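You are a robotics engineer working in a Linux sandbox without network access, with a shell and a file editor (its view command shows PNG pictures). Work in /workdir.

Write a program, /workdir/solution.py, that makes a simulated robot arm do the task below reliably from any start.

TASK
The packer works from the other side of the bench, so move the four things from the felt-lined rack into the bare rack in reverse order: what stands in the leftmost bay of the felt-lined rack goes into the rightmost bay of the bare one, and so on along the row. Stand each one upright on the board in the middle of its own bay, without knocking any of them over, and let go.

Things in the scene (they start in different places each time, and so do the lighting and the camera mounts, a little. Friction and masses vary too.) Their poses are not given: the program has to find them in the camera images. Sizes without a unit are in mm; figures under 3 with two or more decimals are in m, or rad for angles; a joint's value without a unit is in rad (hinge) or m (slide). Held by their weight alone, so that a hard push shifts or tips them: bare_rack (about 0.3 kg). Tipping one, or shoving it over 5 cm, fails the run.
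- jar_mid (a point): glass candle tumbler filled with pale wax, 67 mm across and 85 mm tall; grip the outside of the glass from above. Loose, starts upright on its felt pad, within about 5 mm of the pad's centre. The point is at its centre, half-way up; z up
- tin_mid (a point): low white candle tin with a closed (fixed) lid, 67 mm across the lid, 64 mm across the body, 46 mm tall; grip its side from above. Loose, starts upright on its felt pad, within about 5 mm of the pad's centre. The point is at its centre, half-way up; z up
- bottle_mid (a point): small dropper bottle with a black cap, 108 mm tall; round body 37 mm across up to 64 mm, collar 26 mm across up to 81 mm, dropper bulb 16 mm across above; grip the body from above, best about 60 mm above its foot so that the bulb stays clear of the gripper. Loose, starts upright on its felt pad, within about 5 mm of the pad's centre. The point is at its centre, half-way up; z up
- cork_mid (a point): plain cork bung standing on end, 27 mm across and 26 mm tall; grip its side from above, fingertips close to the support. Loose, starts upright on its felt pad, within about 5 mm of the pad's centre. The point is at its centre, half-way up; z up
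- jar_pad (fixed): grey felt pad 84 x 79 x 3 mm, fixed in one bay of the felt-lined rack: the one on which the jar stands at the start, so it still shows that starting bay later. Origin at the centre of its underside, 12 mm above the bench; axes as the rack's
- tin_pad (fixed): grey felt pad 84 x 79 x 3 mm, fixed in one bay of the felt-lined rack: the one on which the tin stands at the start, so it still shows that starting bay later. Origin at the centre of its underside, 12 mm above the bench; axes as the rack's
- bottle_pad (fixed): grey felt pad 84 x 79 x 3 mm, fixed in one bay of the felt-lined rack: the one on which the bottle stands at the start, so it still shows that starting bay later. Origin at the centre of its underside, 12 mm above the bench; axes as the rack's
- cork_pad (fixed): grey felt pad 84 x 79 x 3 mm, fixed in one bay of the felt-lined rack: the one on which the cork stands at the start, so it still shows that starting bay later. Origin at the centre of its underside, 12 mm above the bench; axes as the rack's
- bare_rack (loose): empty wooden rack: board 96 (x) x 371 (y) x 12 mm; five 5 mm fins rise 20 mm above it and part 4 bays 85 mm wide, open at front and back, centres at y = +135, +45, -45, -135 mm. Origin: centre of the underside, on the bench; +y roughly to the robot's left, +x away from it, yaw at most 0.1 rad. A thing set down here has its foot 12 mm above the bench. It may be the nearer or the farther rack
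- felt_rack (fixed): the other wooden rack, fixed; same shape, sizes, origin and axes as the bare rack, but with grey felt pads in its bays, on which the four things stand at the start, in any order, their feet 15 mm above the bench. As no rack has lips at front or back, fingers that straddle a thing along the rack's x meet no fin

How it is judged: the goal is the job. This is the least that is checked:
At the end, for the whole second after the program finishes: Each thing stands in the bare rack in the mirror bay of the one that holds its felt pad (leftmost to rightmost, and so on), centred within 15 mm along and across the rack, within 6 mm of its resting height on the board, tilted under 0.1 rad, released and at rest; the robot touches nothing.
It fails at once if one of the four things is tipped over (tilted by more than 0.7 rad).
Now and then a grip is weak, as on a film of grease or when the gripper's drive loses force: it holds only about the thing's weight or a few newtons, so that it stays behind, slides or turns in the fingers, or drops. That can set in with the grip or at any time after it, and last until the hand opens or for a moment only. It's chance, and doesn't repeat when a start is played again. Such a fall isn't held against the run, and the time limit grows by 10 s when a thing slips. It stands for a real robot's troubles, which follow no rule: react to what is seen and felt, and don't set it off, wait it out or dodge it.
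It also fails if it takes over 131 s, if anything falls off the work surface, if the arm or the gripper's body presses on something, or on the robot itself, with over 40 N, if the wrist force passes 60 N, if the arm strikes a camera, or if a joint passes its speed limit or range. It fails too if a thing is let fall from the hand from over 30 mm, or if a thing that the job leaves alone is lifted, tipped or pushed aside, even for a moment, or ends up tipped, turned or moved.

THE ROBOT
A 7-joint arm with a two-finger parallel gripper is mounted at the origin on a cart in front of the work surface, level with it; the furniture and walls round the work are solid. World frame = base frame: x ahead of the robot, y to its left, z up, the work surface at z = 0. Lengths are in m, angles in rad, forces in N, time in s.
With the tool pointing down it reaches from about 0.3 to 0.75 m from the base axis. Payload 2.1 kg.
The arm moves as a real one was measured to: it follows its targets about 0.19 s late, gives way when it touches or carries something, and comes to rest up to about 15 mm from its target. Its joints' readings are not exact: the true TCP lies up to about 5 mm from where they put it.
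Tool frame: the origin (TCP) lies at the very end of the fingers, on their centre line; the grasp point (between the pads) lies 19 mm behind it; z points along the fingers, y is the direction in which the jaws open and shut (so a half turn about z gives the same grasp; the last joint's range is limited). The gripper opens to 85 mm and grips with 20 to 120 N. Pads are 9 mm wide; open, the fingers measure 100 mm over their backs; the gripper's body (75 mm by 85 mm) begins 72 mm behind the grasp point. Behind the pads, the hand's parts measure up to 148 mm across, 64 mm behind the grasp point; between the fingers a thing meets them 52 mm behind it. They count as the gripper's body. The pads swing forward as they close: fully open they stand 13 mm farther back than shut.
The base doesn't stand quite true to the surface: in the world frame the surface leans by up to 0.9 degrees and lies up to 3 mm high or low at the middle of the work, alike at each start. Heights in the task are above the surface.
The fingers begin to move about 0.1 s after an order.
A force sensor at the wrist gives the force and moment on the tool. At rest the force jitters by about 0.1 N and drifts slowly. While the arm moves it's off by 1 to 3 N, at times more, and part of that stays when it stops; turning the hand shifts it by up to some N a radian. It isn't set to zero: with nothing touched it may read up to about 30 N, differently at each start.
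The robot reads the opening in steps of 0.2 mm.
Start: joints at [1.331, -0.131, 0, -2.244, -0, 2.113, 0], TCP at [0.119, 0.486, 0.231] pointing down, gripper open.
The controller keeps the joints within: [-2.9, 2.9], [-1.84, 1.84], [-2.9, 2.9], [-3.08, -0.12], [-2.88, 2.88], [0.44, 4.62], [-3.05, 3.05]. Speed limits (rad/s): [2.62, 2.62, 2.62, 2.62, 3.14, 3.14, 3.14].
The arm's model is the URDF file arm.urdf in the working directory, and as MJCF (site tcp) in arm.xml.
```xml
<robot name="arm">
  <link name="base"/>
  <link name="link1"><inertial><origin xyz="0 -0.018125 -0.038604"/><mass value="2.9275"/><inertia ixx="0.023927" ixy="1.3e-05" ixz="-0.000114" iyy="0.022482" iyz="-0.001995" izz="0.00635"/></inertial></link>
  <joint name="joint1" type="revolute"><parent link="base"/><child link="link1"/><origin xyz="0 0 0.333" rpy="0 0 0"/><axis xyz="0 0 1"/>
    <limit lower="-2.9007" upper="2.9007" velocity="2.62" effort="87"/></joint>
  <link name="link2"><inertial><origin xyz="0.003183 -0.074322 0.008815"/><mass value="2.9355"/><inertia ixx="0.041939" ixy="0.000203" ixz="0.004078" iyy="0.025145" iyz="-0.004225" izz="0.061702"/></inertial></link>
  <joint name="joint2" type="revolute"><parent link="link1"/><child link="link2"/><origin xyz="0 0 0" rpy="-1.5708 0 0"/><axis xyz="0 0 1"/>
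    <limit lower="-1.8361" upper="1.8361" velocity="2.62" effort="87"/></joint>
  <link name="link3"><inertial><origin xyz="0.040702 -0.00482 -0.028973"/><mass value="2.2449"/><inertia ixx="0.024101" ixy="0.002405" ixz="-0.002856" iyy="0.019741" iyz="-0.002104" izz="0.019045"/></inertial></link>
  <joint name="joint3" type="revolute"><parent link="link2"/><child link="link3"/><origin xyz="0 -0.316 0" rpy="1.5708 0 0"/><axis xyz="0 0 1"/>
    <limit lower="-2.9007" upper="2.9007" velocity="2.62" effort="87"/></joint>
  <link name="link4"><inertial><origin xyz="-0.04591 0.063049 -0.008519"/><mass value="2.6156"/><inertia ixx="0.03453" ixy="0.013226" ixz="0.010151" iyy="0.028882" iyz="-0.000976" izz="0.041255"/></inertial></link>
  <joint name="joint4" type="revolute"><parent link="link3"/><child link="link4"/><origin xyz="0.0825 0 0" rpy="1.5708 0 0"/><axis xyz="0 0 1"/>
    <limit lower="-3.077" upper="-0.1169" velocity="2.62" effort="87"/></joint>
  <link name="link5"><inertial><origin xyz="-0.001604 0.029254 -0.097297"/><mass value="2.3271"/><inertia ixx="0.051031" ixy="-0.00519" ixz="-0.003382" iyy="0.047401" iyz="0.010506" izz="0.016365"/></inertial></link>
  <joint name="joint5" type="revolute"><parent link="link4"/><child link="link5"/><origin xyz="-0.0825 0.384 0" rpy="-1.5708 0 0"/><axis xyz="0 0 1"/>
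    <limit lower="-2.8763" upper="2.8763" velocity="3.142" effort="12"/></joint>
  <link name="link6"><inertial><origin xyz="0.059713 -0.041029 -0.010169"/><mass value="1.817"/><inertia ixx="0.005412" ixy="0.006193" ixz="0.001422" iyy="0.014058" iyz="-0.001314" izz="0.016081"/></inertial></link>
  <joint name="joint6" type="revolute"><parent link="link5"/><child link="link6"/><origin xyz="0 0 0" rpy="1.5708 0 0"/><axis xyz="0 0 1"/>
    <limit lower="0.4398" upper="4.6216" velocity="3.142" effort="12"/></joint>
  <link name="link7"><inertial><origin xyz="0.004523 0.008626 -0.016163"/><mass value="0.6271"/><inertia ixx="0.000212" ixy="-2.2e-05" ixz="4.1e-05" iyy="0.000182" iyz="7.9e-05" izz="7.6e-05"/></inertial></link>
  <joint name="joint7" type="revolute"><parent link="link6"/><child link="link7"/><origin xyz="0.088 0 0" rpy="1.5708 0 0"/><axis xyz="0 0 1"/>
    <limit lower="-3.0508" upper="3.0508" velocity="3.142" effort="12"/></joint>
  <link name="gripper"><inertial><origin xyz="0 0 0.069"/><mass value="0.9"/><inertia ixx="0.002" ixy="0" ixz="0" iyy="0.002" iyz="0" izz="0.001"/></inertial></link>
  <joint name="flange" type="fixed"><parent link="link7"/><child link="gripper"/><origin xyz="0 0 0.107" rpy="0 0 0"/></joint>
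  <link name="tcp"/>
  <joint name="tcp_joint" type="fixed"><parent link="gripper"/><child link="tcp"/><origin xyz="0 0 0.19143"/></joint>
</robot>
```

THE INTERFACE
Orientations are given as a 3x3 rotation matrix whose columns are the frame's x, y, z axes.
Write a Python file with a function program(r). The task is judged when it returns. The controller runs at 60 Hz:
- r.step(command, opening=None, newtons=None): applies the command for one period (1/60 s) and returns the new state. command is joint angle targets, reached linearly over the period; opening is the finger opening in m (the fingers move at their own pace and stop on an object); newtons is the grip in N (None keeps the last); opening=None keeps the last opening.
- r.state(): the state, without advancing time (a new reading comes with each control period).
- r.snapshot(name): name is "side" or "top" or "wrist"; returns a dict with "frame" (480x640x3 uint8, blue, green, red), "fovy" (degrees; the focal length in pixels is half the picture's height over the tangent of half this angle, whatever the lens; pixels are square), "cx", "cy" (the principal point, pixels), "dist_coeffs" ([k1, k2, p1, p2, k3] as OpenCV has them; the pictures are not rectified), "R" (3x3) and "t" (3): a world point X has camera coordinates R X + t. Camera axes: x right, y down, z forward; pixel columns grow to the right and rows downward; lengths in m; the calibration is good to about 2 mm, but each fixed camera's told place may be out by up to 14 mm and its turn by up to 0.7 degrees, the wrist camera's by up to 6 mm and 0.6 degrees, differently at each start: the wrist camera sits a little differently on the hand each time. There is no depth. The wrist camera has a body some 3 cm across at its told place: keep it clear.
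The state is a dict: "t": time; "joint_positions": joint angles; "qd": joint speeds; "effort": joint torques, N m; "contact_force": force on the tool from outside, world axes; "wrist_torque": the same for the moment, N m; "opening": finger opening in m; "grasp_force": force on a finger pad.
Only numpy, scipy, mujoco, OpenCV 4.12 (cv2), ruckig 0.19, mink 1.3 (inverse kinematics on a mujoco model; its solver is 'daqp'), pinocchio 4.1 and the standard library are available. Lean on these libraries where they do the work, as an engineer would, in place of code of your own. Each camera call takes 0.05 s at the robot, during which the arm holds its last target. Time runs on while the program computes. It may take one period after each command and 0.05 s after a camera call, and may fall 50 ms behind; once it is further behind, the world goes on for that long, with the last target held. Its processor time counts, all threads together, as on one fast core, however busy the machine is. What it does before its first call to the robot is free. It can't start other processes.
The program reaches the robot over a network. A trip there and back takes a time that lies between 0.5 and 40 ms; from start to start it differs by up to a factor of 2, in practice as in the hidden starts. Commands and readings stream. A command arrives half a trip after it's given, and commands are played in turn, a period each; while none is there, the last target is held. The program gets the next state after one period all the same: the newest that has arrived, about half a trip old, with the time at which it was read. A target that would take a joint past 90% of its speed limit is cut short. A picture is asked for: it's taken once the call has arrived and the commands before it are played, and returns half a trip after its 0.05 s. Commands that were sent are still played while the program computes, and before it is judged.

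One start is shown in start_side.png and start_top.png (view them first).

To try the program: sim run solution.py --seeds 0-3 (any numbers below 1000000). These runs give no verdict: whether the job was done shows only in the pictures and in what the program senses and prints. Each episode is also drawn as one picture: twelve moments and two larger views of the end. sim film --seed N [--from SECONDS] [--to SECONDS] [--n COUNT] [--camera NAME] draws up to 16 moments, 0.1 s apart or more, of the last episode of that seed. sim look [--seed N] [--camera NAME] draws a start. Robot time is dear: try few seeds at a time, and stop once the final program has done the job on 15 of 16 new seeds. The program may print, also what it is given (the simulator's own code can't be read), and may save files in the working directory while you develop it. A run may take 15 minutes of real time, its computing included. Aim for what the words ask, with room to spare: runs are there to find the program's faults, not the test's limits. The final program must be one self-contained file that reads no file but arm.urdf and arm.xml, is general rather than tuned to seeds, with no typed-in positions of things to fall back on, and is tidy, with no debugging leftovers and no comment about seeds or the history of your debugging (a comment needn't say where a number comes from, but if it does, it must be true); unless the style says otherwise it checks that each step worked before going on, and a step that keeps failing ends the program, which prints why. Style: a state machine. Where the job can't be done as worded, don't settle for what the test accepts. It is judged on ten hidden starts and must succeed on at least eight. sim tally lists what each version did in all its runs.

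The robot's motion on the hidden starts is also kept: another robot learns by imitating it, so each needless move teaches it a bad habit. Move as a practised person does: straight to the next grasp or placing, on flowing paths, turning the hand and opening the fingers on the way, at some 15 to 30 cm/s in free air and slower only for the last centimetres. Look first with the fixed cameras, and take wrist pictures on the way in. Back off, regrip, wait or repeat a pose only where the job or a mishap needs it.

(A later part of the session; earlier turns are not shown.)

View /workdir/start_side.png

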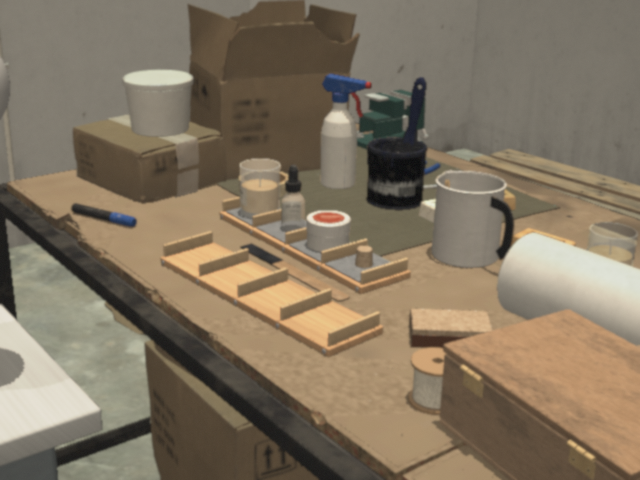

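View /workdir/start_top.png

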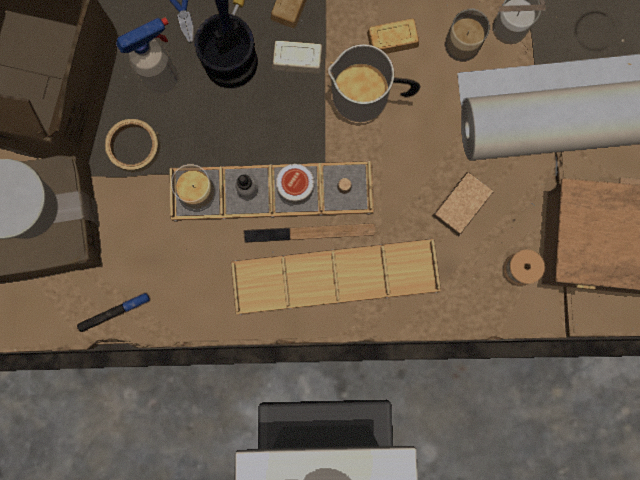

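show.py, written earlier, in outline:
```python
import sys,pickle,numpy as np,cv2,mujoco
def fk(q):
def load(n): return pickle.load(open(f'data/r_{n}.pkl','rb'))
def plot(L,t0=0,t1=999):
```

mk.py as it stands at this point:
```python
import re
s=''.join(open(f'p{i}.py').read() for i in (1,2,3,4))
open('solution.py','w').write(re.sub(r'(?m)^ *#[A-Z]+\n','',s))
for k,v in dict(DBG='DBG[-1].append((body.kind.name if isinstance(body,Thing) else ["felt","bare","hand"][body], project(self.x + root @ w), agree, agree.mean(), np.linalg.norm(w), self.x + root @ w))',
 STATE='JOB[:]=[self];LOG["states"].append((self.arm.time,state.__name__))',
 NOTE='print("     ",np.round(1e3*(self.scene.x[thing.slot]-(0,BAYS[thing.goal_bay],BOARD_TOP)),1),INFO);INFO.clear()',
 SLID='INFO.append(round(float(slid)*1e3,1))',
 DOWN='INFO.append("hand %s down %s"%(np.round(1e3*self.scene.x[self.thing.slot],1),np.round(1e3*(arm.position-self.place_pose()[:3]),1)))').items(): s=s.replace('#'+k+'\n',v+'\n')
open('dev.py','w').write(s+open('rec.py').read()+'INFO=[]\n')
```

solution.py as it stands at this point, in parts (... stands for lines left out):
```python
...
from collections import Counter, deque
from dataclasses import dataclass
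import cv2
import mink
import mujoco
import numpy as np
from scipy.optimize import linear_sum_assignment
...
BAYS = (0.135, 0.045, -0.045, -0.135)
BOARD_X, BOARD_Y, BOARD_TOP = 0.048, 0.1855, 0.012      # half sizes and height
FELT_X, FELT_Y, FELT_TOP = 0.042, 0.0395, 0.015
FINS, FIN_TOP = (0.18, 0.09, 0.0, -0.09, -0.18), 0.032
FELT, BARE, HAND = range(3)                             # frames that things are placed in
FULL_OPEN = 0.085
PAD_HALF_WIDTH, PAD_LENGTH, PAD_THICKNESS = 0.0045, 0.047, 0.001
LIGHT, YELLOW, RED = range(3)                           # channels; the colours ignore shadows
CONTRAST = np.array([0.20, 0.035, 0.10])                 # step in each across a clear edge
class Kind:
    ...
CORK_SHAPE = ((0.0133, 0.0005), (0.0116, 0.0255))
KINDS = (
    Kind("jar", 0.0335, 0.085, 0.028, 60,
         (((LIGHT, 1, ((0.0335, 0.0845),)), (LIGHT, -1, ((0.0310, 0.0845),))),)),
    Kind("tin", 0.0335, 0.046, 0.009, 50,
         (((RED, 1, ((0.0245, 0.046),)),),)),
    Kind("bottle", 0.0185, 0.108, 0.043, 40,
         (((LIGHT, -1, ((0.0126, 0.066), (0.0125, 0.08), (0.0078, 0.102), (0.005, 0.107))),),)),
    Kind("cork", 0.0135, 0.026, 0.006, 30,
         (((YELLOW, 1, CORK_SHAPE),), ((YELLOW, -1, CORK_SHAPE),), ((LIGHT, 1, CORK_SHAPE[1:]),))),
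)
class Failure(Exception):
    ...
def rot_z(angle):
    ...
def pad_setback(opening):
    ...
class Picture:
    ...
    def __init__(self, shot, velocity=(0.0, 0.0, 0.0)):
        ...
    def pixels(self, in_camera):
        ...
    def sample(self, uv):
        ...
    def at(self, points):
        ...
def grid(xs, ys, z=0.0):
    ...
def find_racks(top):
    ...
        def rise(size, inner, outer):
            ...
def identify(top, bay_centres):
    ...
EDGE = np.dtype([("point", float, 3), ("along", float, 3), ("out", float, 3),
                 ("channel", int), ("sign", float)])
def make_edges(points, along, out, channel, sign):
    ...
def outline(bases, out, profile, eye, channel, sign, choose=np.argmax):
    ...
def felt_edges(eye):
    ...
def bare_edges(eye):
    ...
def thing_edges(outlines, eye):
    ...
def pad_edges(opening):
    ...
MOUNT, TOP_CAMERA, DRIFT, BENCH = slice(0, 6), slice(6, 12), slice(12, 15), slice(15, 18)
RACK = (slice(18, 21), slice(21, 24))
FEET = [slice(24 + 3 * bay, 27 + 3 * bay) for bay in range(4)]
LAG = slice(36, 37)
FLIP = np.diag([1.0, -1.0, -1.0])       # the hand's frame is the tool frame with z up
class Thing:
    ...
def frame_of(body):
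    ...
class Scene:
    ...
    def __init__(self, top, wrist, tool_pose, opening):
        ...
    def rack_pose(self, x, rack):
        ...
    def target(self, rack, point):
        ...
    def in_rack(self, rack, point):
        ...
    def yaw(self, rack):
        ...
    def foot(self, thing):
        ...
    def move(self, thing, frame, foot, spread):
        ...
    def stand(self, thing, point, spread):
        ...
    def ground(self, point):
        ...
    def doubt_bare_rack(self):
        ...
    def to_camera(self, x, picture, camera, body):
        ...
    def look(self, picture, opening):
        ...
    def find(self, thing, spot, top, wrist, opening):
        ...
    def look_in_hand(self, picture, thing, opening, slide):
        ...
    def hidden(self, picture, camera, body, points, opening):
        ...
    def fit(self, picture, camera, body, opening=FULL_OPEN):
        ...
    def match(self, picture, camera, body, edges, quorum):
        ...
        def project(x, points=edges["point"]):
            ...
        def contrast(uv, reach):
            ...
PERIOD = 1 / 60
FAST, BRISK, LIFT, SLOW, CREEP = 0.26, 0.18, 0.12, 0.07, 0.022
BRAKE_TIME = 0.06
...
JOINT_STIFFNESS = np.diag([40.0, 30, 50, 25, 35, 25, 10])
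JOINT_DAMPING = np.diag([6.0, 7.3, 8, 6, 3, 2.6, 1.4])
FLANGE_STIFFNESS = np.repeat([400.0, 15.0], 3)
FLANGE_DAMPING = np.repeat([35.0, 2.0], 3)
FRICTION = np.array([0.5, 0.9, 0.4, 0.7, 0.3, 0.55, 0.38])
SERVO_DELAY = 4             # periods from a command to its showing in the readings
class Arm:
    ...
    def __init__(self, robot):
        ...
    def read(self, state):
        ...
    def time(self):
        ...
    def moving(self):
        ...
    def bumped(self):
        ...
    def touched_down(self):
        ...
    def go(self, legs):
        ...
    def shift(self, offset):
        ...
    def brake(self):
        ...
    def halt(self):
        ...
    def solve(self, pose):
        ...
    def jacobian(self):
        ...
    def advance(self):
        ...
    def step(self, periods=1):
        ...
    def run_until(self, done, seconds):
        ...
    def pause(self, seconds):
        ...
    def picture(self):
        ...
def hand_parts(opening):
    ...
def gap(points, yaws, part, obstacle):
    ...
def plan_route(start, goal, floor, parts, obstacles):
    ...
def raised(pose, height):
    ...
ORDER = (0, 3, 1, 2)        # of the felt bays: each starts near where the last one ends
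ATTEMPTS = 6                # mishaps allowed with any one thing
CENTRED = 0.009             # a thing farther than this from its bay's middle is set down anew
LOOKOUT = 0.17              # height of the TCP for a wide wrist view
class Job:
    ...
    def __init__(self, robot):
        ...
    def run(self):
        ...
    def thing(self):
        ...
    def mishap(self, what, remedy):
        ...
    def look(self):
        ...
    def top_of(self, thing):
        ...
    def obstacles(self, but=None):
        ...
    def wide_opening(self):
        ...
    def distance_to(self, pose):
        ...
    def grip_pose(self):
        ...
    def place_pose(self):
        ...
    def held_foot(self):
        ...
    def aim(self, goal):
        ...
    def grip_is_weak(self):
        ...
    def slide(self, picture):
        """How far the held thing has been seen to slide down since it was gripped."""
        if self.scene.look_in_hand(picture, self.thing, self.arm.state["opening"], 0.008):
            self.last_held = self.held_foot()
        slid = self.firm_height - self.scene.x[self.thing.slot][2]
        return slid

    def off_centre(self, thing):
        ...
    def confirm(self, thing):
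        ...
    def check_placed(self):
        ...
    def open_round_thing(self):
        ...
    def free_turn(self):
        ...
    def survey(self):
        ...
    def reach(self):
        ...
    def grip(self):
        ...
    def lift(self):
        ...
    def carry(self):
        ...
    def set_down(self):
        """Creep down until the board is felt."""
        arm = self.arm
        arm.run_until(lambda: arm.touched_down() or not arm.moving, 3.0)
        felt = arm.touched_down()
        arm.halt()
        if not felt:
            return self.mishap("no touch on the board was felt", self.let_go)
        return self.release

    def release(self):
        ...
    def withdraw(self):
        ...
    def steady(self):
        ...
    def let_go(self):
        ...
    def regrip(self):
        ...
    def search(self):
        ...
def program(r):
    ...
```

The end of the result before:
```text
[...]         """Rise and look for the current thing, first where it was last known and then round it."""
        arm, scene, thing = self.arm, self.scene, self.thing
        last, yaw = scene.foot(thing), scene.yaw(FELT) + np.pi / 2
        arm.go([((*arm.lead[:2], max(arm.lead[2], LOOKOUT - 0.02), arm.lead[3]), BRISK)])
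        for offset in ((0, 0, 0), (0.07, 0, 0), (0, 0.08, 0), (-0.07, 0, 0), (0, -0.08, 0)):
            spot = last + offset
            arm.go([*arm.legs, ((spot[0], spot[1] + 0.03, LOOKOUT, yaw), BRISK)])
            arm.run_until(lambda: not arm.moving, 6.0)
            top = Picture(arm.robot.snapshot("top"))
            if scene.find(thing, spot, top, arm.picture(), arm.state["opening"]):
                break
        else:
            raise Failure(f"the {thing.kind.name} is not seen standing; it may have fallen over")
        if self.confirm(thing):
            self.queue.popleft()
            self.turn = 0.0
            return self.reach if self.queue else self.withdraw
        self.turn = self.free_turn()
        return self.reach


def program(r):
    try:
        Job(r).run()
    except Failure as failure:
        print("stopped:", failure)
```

```bash
cd /workdir; python - <<'E'
from show import *
L=load('f12a0ee');L['pics']=[p for p in L['pics'] if p[0]=='wrist'];pics(L,20.3,40,.75,4)
E
```

View /workdir/w.png

```text
20.7 cork 0.00/0.0 cork 0.08/0.8 cork 0.46/1.9 bare 1.00/0.4 [ 1.   0.9 -0.6  1.9 13.3  4.9]
21.5 cork 0.00/0.0 cork 0.00/0.0 cork 0.00/0.0 [ 1.   0.9 -0.6  1.9 13.3  4.9]
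23.4 bare 0.65/0.1 felt 1.00/0.8 bare 0.94/0.5 cork 0.19/4.7 cork 0.36/3.1 cork 0.39/4.1 jar 0.96/0.3 cork 0.33/1.1 cork 0.36/0.9 cork 0.44/1.0 [ 0.6  1.2 -0.5  1.9 13.   5.3]
24.4 bare 0.67/0.7 felt 1.00/0.5 bare 0.94/0.7 jar 0.96/0.2 bottle 1.00/4.9 [ 0.5  1.4 -0.1  1.8 14.3  4.3]
25.6 bare 0.77/0.4 felt 1.00/1.3 bare 0.97/1.6 cork 0.11/2.1 cork 0.03/0.6 cork 0.22/2.8 bottle 1.00/0.8 cork 0.33/2.7 cork 0.42/1.8 cork 0.33/2.3 [ 0.2  0.6 -0.3  1.8 13.9  4.6]
26.9 bare 0.58/0.2 felt 1.00/0.9 bare 0.97/0.4 cork 0.31/3.9 cork 0.17/0.5 cork 0.53/3.8 cork 0.42/2.4 cork 0.28/3.7 cork 0.64/2.6 [-0.1  0.9 -0.5  1.8 13.7  4.4]
28.2 bare 0.67/0.1 felt 1.00/1.6 bare 0.93/0.3 tin 0.43/2.6 cork 0.14/0.7 cork 0.11/3.7 cork 0.36/1.7 jar 0.97/0.3 cork 0.33/2.0 cork 0.36/3.4 cork 0.31/4.1 [ 0.3  1.7 -0.3  1.8 13.5  4.7]
```

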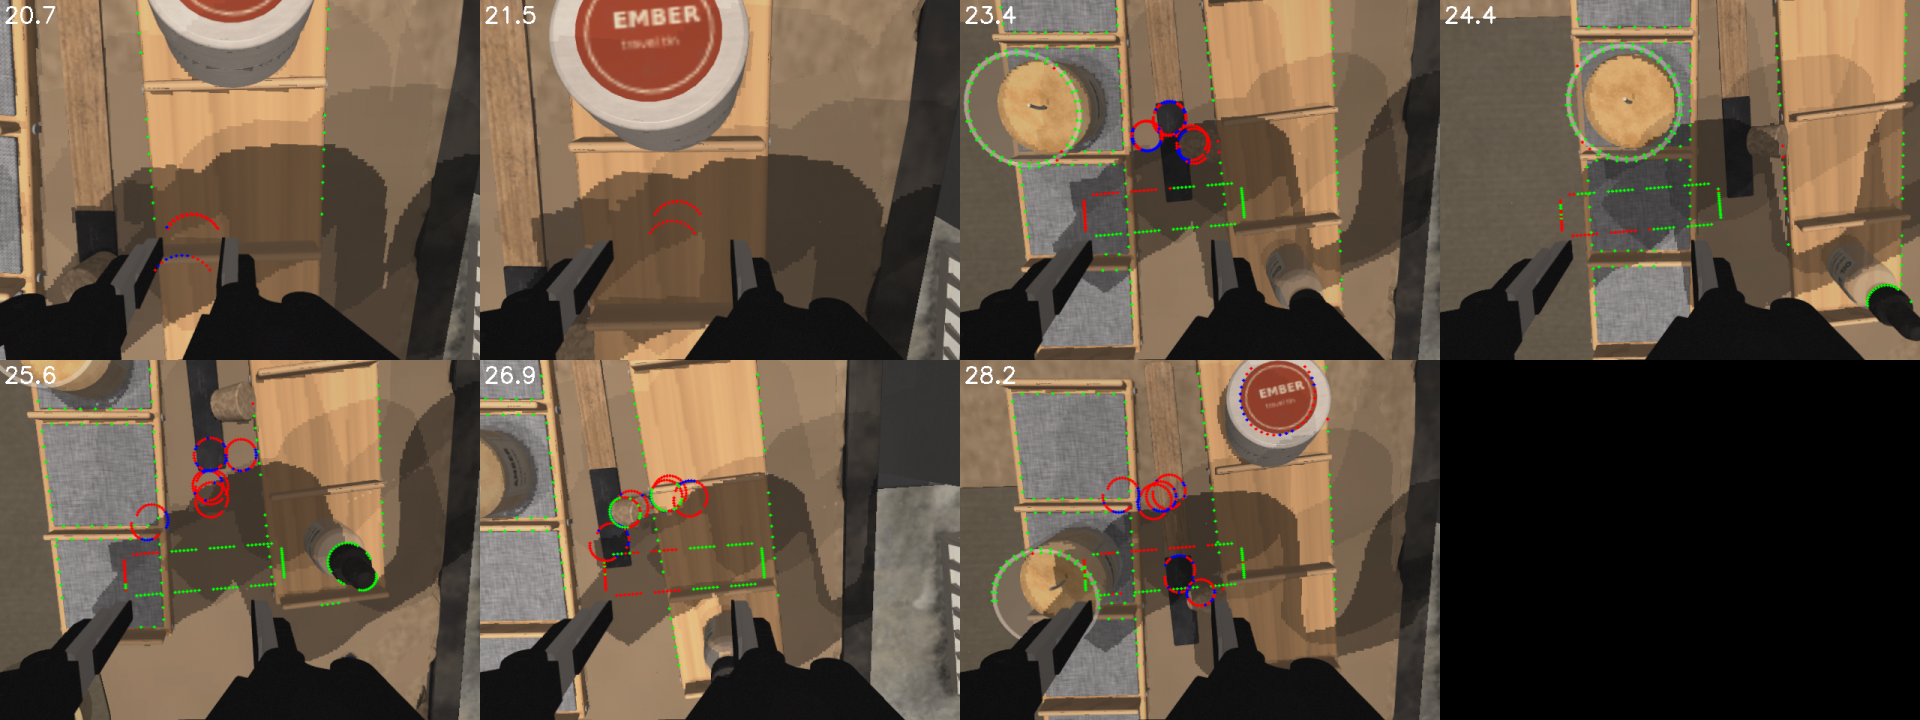

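```bash
cd /workdir; python - <<'E'
s=open('p4.py').read()
s=s.replace("""        slid = self.firm_height - self.scene.x[self.thing.slot][2]
        #SLID
        return slid
""","""        return self.firm_height - self.scene.x[self.thing.slot][2]
""").replace("""        felt = arm.touched_down()""","""        touched = arm.touched_down()""").replace("if not felt:","if not touched:")
open('p4.py','w').write(s)
E
python mk.py; sed -n '1,/the job$/p' solution.py | grep -n '#' | head -60; sim run solution.py --seeds 100-107 | tee f1.txt
```

```text
21:# ---------------------------------------------------------------- geometry
24:BOARD_X, BOARD_Y, BOARD_TOP = 0.048, 0.1855, 0.012      # half sizes and height
27:FELT, BARE, HAND = range(3)                             # frames that things are placed in
31:LIGHT, YELLOW, RED = range(3)                           # channels; the colours ignore shadows
32:CONTRAST = np.array([0.20, 0.035, 0.10])                 # step in each across a clear edge
40:    grip_height: float      # of the TCP above the foot
42:    looks: tuple            # ways it may look, each a tuple of outlines, these being
43:    #                         (channel, +1 if higher inside, ((radius, height), ...))
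73:# ---------------------------------------------------------------- pictures
159:# ---------------------------------------------------------------- model edges
231:# ---------------------------------------------------------------- scene estimate
237:FLIP = np.diag([1.0, -1.0, -1.0])       # the hand's frame is the tool frame with z up
243:    slot: slice             # of the estimate: its foot in `frame`
246:    located: bool = False   # seen by the wrist camera since it last moved
273:        self.bare_rack_lost = False     # the latest wrist picture contradicts its pose
281:    # -- positions
345:    # -- measuring
420:            if body.frame == HAND:      # only the side towards the camera shows
451:        # Linearise about the estimate, in unknowns w of unit variance. The last of them is
452:        # an offset common to all these edges, as glare and rounded corners cause.
469:        # Search over the two least certain directions, and if need be over the next two.
482:        # Refine on the nearest edge along each normal, discounting strays.
484:        worth = min(1.0, 12 / len(edges)) / noise ** 2      # neighbours share their errors
507:# ---------------------------------------------------------------- arm
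513:# The arm's servo, as identified from recorded motion: joint and flange springs and dampers.
519:SERVO_DELAY = 4             # periods from a command to its showing in the readings
650:        # Being early or late along the path is no error to correct.
680:# ---------------------------------------------------------------- routes
713:    # Ramp up to and down from each obstacle, in a single arch.
725:# ---------------------------------------------------------------- the job
seed 100: ran (23.57 s, 0.32 s of it while the program computed)
  peaks (forces smoothed over 0.04 s; joint_speed as a share of its limit): {'wrist_N': 10.5, 'joint_speed': 0.41}
  printed:
    felt rack, left to right: tin, cork, jar, bottle
    7.7 s, tin: stands in bay 4, 0 mm from its middle
    13.0 s, bottle: stands in bay 1, 3 mm from its middle
    17.3 s, cork: stands in bay 3, 2 mm from its middle
    22.2 s, jar: stands in bay 2, 2 mm from its middle
    done: each thing was seen standing in its mirror bay
seed 101: ran (24.17 s, 0.33 s of it while the program computed)
  peaks (forces smoothed over 0.04 s; joint_speed as a share of its limit): {'wrist_N': 9.99, 'joint_speed': 0.42}
  printed:
    felt rack, left to right: cork, tin, bottle, jar
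    7.8 s, cork: stands in bay 4, 1 mm from its middle
    12.9 s, jar: stands in bay 1, 3 mm from its middle
    17.5 s, tin: stands in bay 3, 2 mm from its middle
    22.8 s, bottle: stands in bay 2, 2 mm from its middle
    done: each thing was seen standing in its mirror bay
seed 102: ran (23.15 s, 0.32 s of it while the program computed)
  peaks (forces smoothed over 0.04 s; joint_speed as a share of its limit): {'wrist_N': 8.32, 'joint_speed': 0.38}
  printed:
    felt rack, left to right: cork, bottle, jar, tin
    7.7 s, cork: stands in bay 4, 1 mm from its middle
    12.3 s, tin: stands in bay 1, 4 mm from its middle
    17.2 s, bottle: stands in bay 3, 2 mm from its middle
    21.8 s, jar: stands in bay 2, 2 mm from its middle
    done: each thing was seen standing in its mirror bay
seed 103: ran (23.04 s, 0.33 s of it while the program computed)
  peaks (forces smoothed over 0.04 s; joint_speed as a share of its limit): {'wrist_N': 9.63, 'joint_speed': 0.41}
  printed:
    felt rack, left to right: jar, cork, tin, bottle
    7.5 s, jar: stands in bay 4, 2 mm from its middle
    12.6 s, bottle: stands in bay 1, 4 mm from its middle
    17.0 s, cork: stands in bay 3, 1 mm from its middle
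    21.7 s, tin: stands in bay 2, 2 mm from its middle
    done: each thing was seen standing in its mirror bay
seed 104: ran (23.13 s, 0.09 s of it while the program computed)
  peaks (forces smoothed over 0.04 s; joint_speed as a share of its limit): {'wrist_N': 9.42, 'joint_speed': 0.4}
  printed:
    felt rack, left to right: cork, tin, bottle, jar
    7.4 s, cork: stands in bay 4, 1 mm from its middle
    12.3 s, jar: stands in bay 1, 2 mm from its middle
    16.6 s, tin: stands in bay 3, 2 mm from its middle
    21.8 s, bottle: stands in bay 2, 2 mm from its middle
    done: each thing was seen standing in its mirror bay
seed 105: ran (23.73 s, 0.44 s of it while the program computed)
  peaks (forces smoothed over 0.04 s; joint_speed as a share of its limit): {'wrist_N': 11.24, 'joint_speed': 0.42}
  printed:
    felt rack, left to right: jar, bottle, tin, cork
    7.5 s, jar: stands in bay 4, 3 mm from its middle
    12.4 s, cork: stands in bay 1, 3 mm from its middle
    17.6 s, bottle: stands in bay 3, 3 mm from its middle
    22.4 s, tin: stands in bay 2, 3 mm from its middle
    done: each thing was seen standing in its mirror bay
seed 106: ran (26.02 s, 0.28 s of it while the program computed)
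  peaks (forces smoothed over 0.04 s; joint_speed as a share of its limit): {'wrist_N': 10.47, 'joint_speed': 0.41}
  printed:
    felt rack, left to right: tin, jar, cork, bottle
    7.9 s, tin: stands in bay 4, 2 mm from its middle
    10.3 s, bottle: the grip went weak
    15.6 s, bottle: stands in bay 1, 3 mm from its middle
    20.1 s, jar: stands in bay 3, 2 mm from its middle
    24.7 s, cork: stands in bay 2, 1 mm from its middle
    done: each thing was seen standing in its mirror bay
seed 107: ran (28.52 s, 0.31 s of it while the program computed)
  peaks (forces smoothed over 0.04 s; joint_speed as a share of its limit): {'wrist_N': 9.68, 'joint_speed': 0.41}
  printed:
    felt rack, left to right: tin, bottle, jar, cork
    7.2 s, tin: stands in bay 4, 1 mm from its middle
    9.2 s, cork: the grip went weak
    14.4 s, cork: stands in bay 1, 2 mm from its middle
    19.4 s, bottle: stands in bay 3, 2 mm from its middle
    21.4 s, jar: the grip went weak
    27.1 s, jar: stands in bay 2, 1 mm from its middle
    done: each thing was seen standing in its mirror bay
seed 100 drawn, picture: /workdir/pics/film_48_100.png
seed 101 drawn, picture: /workdir/pics/film_48_101.png
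seed 102 drawn, picture: /workdir/pics/film_48_102.png
seed 103 drawn, picture: /workdir/pics/film_48_103.png
seed 104 drawn, picture: /workdir/pics/film_48_104.png
seed 105 drawn, picture: /workdir/pics/film_48_105.png
seed 106 drawn, picture: /workdir/pics/film_48_106.png
seed 107 drawn, picture: /workdir/pics/film_48_107.png
8 run
```

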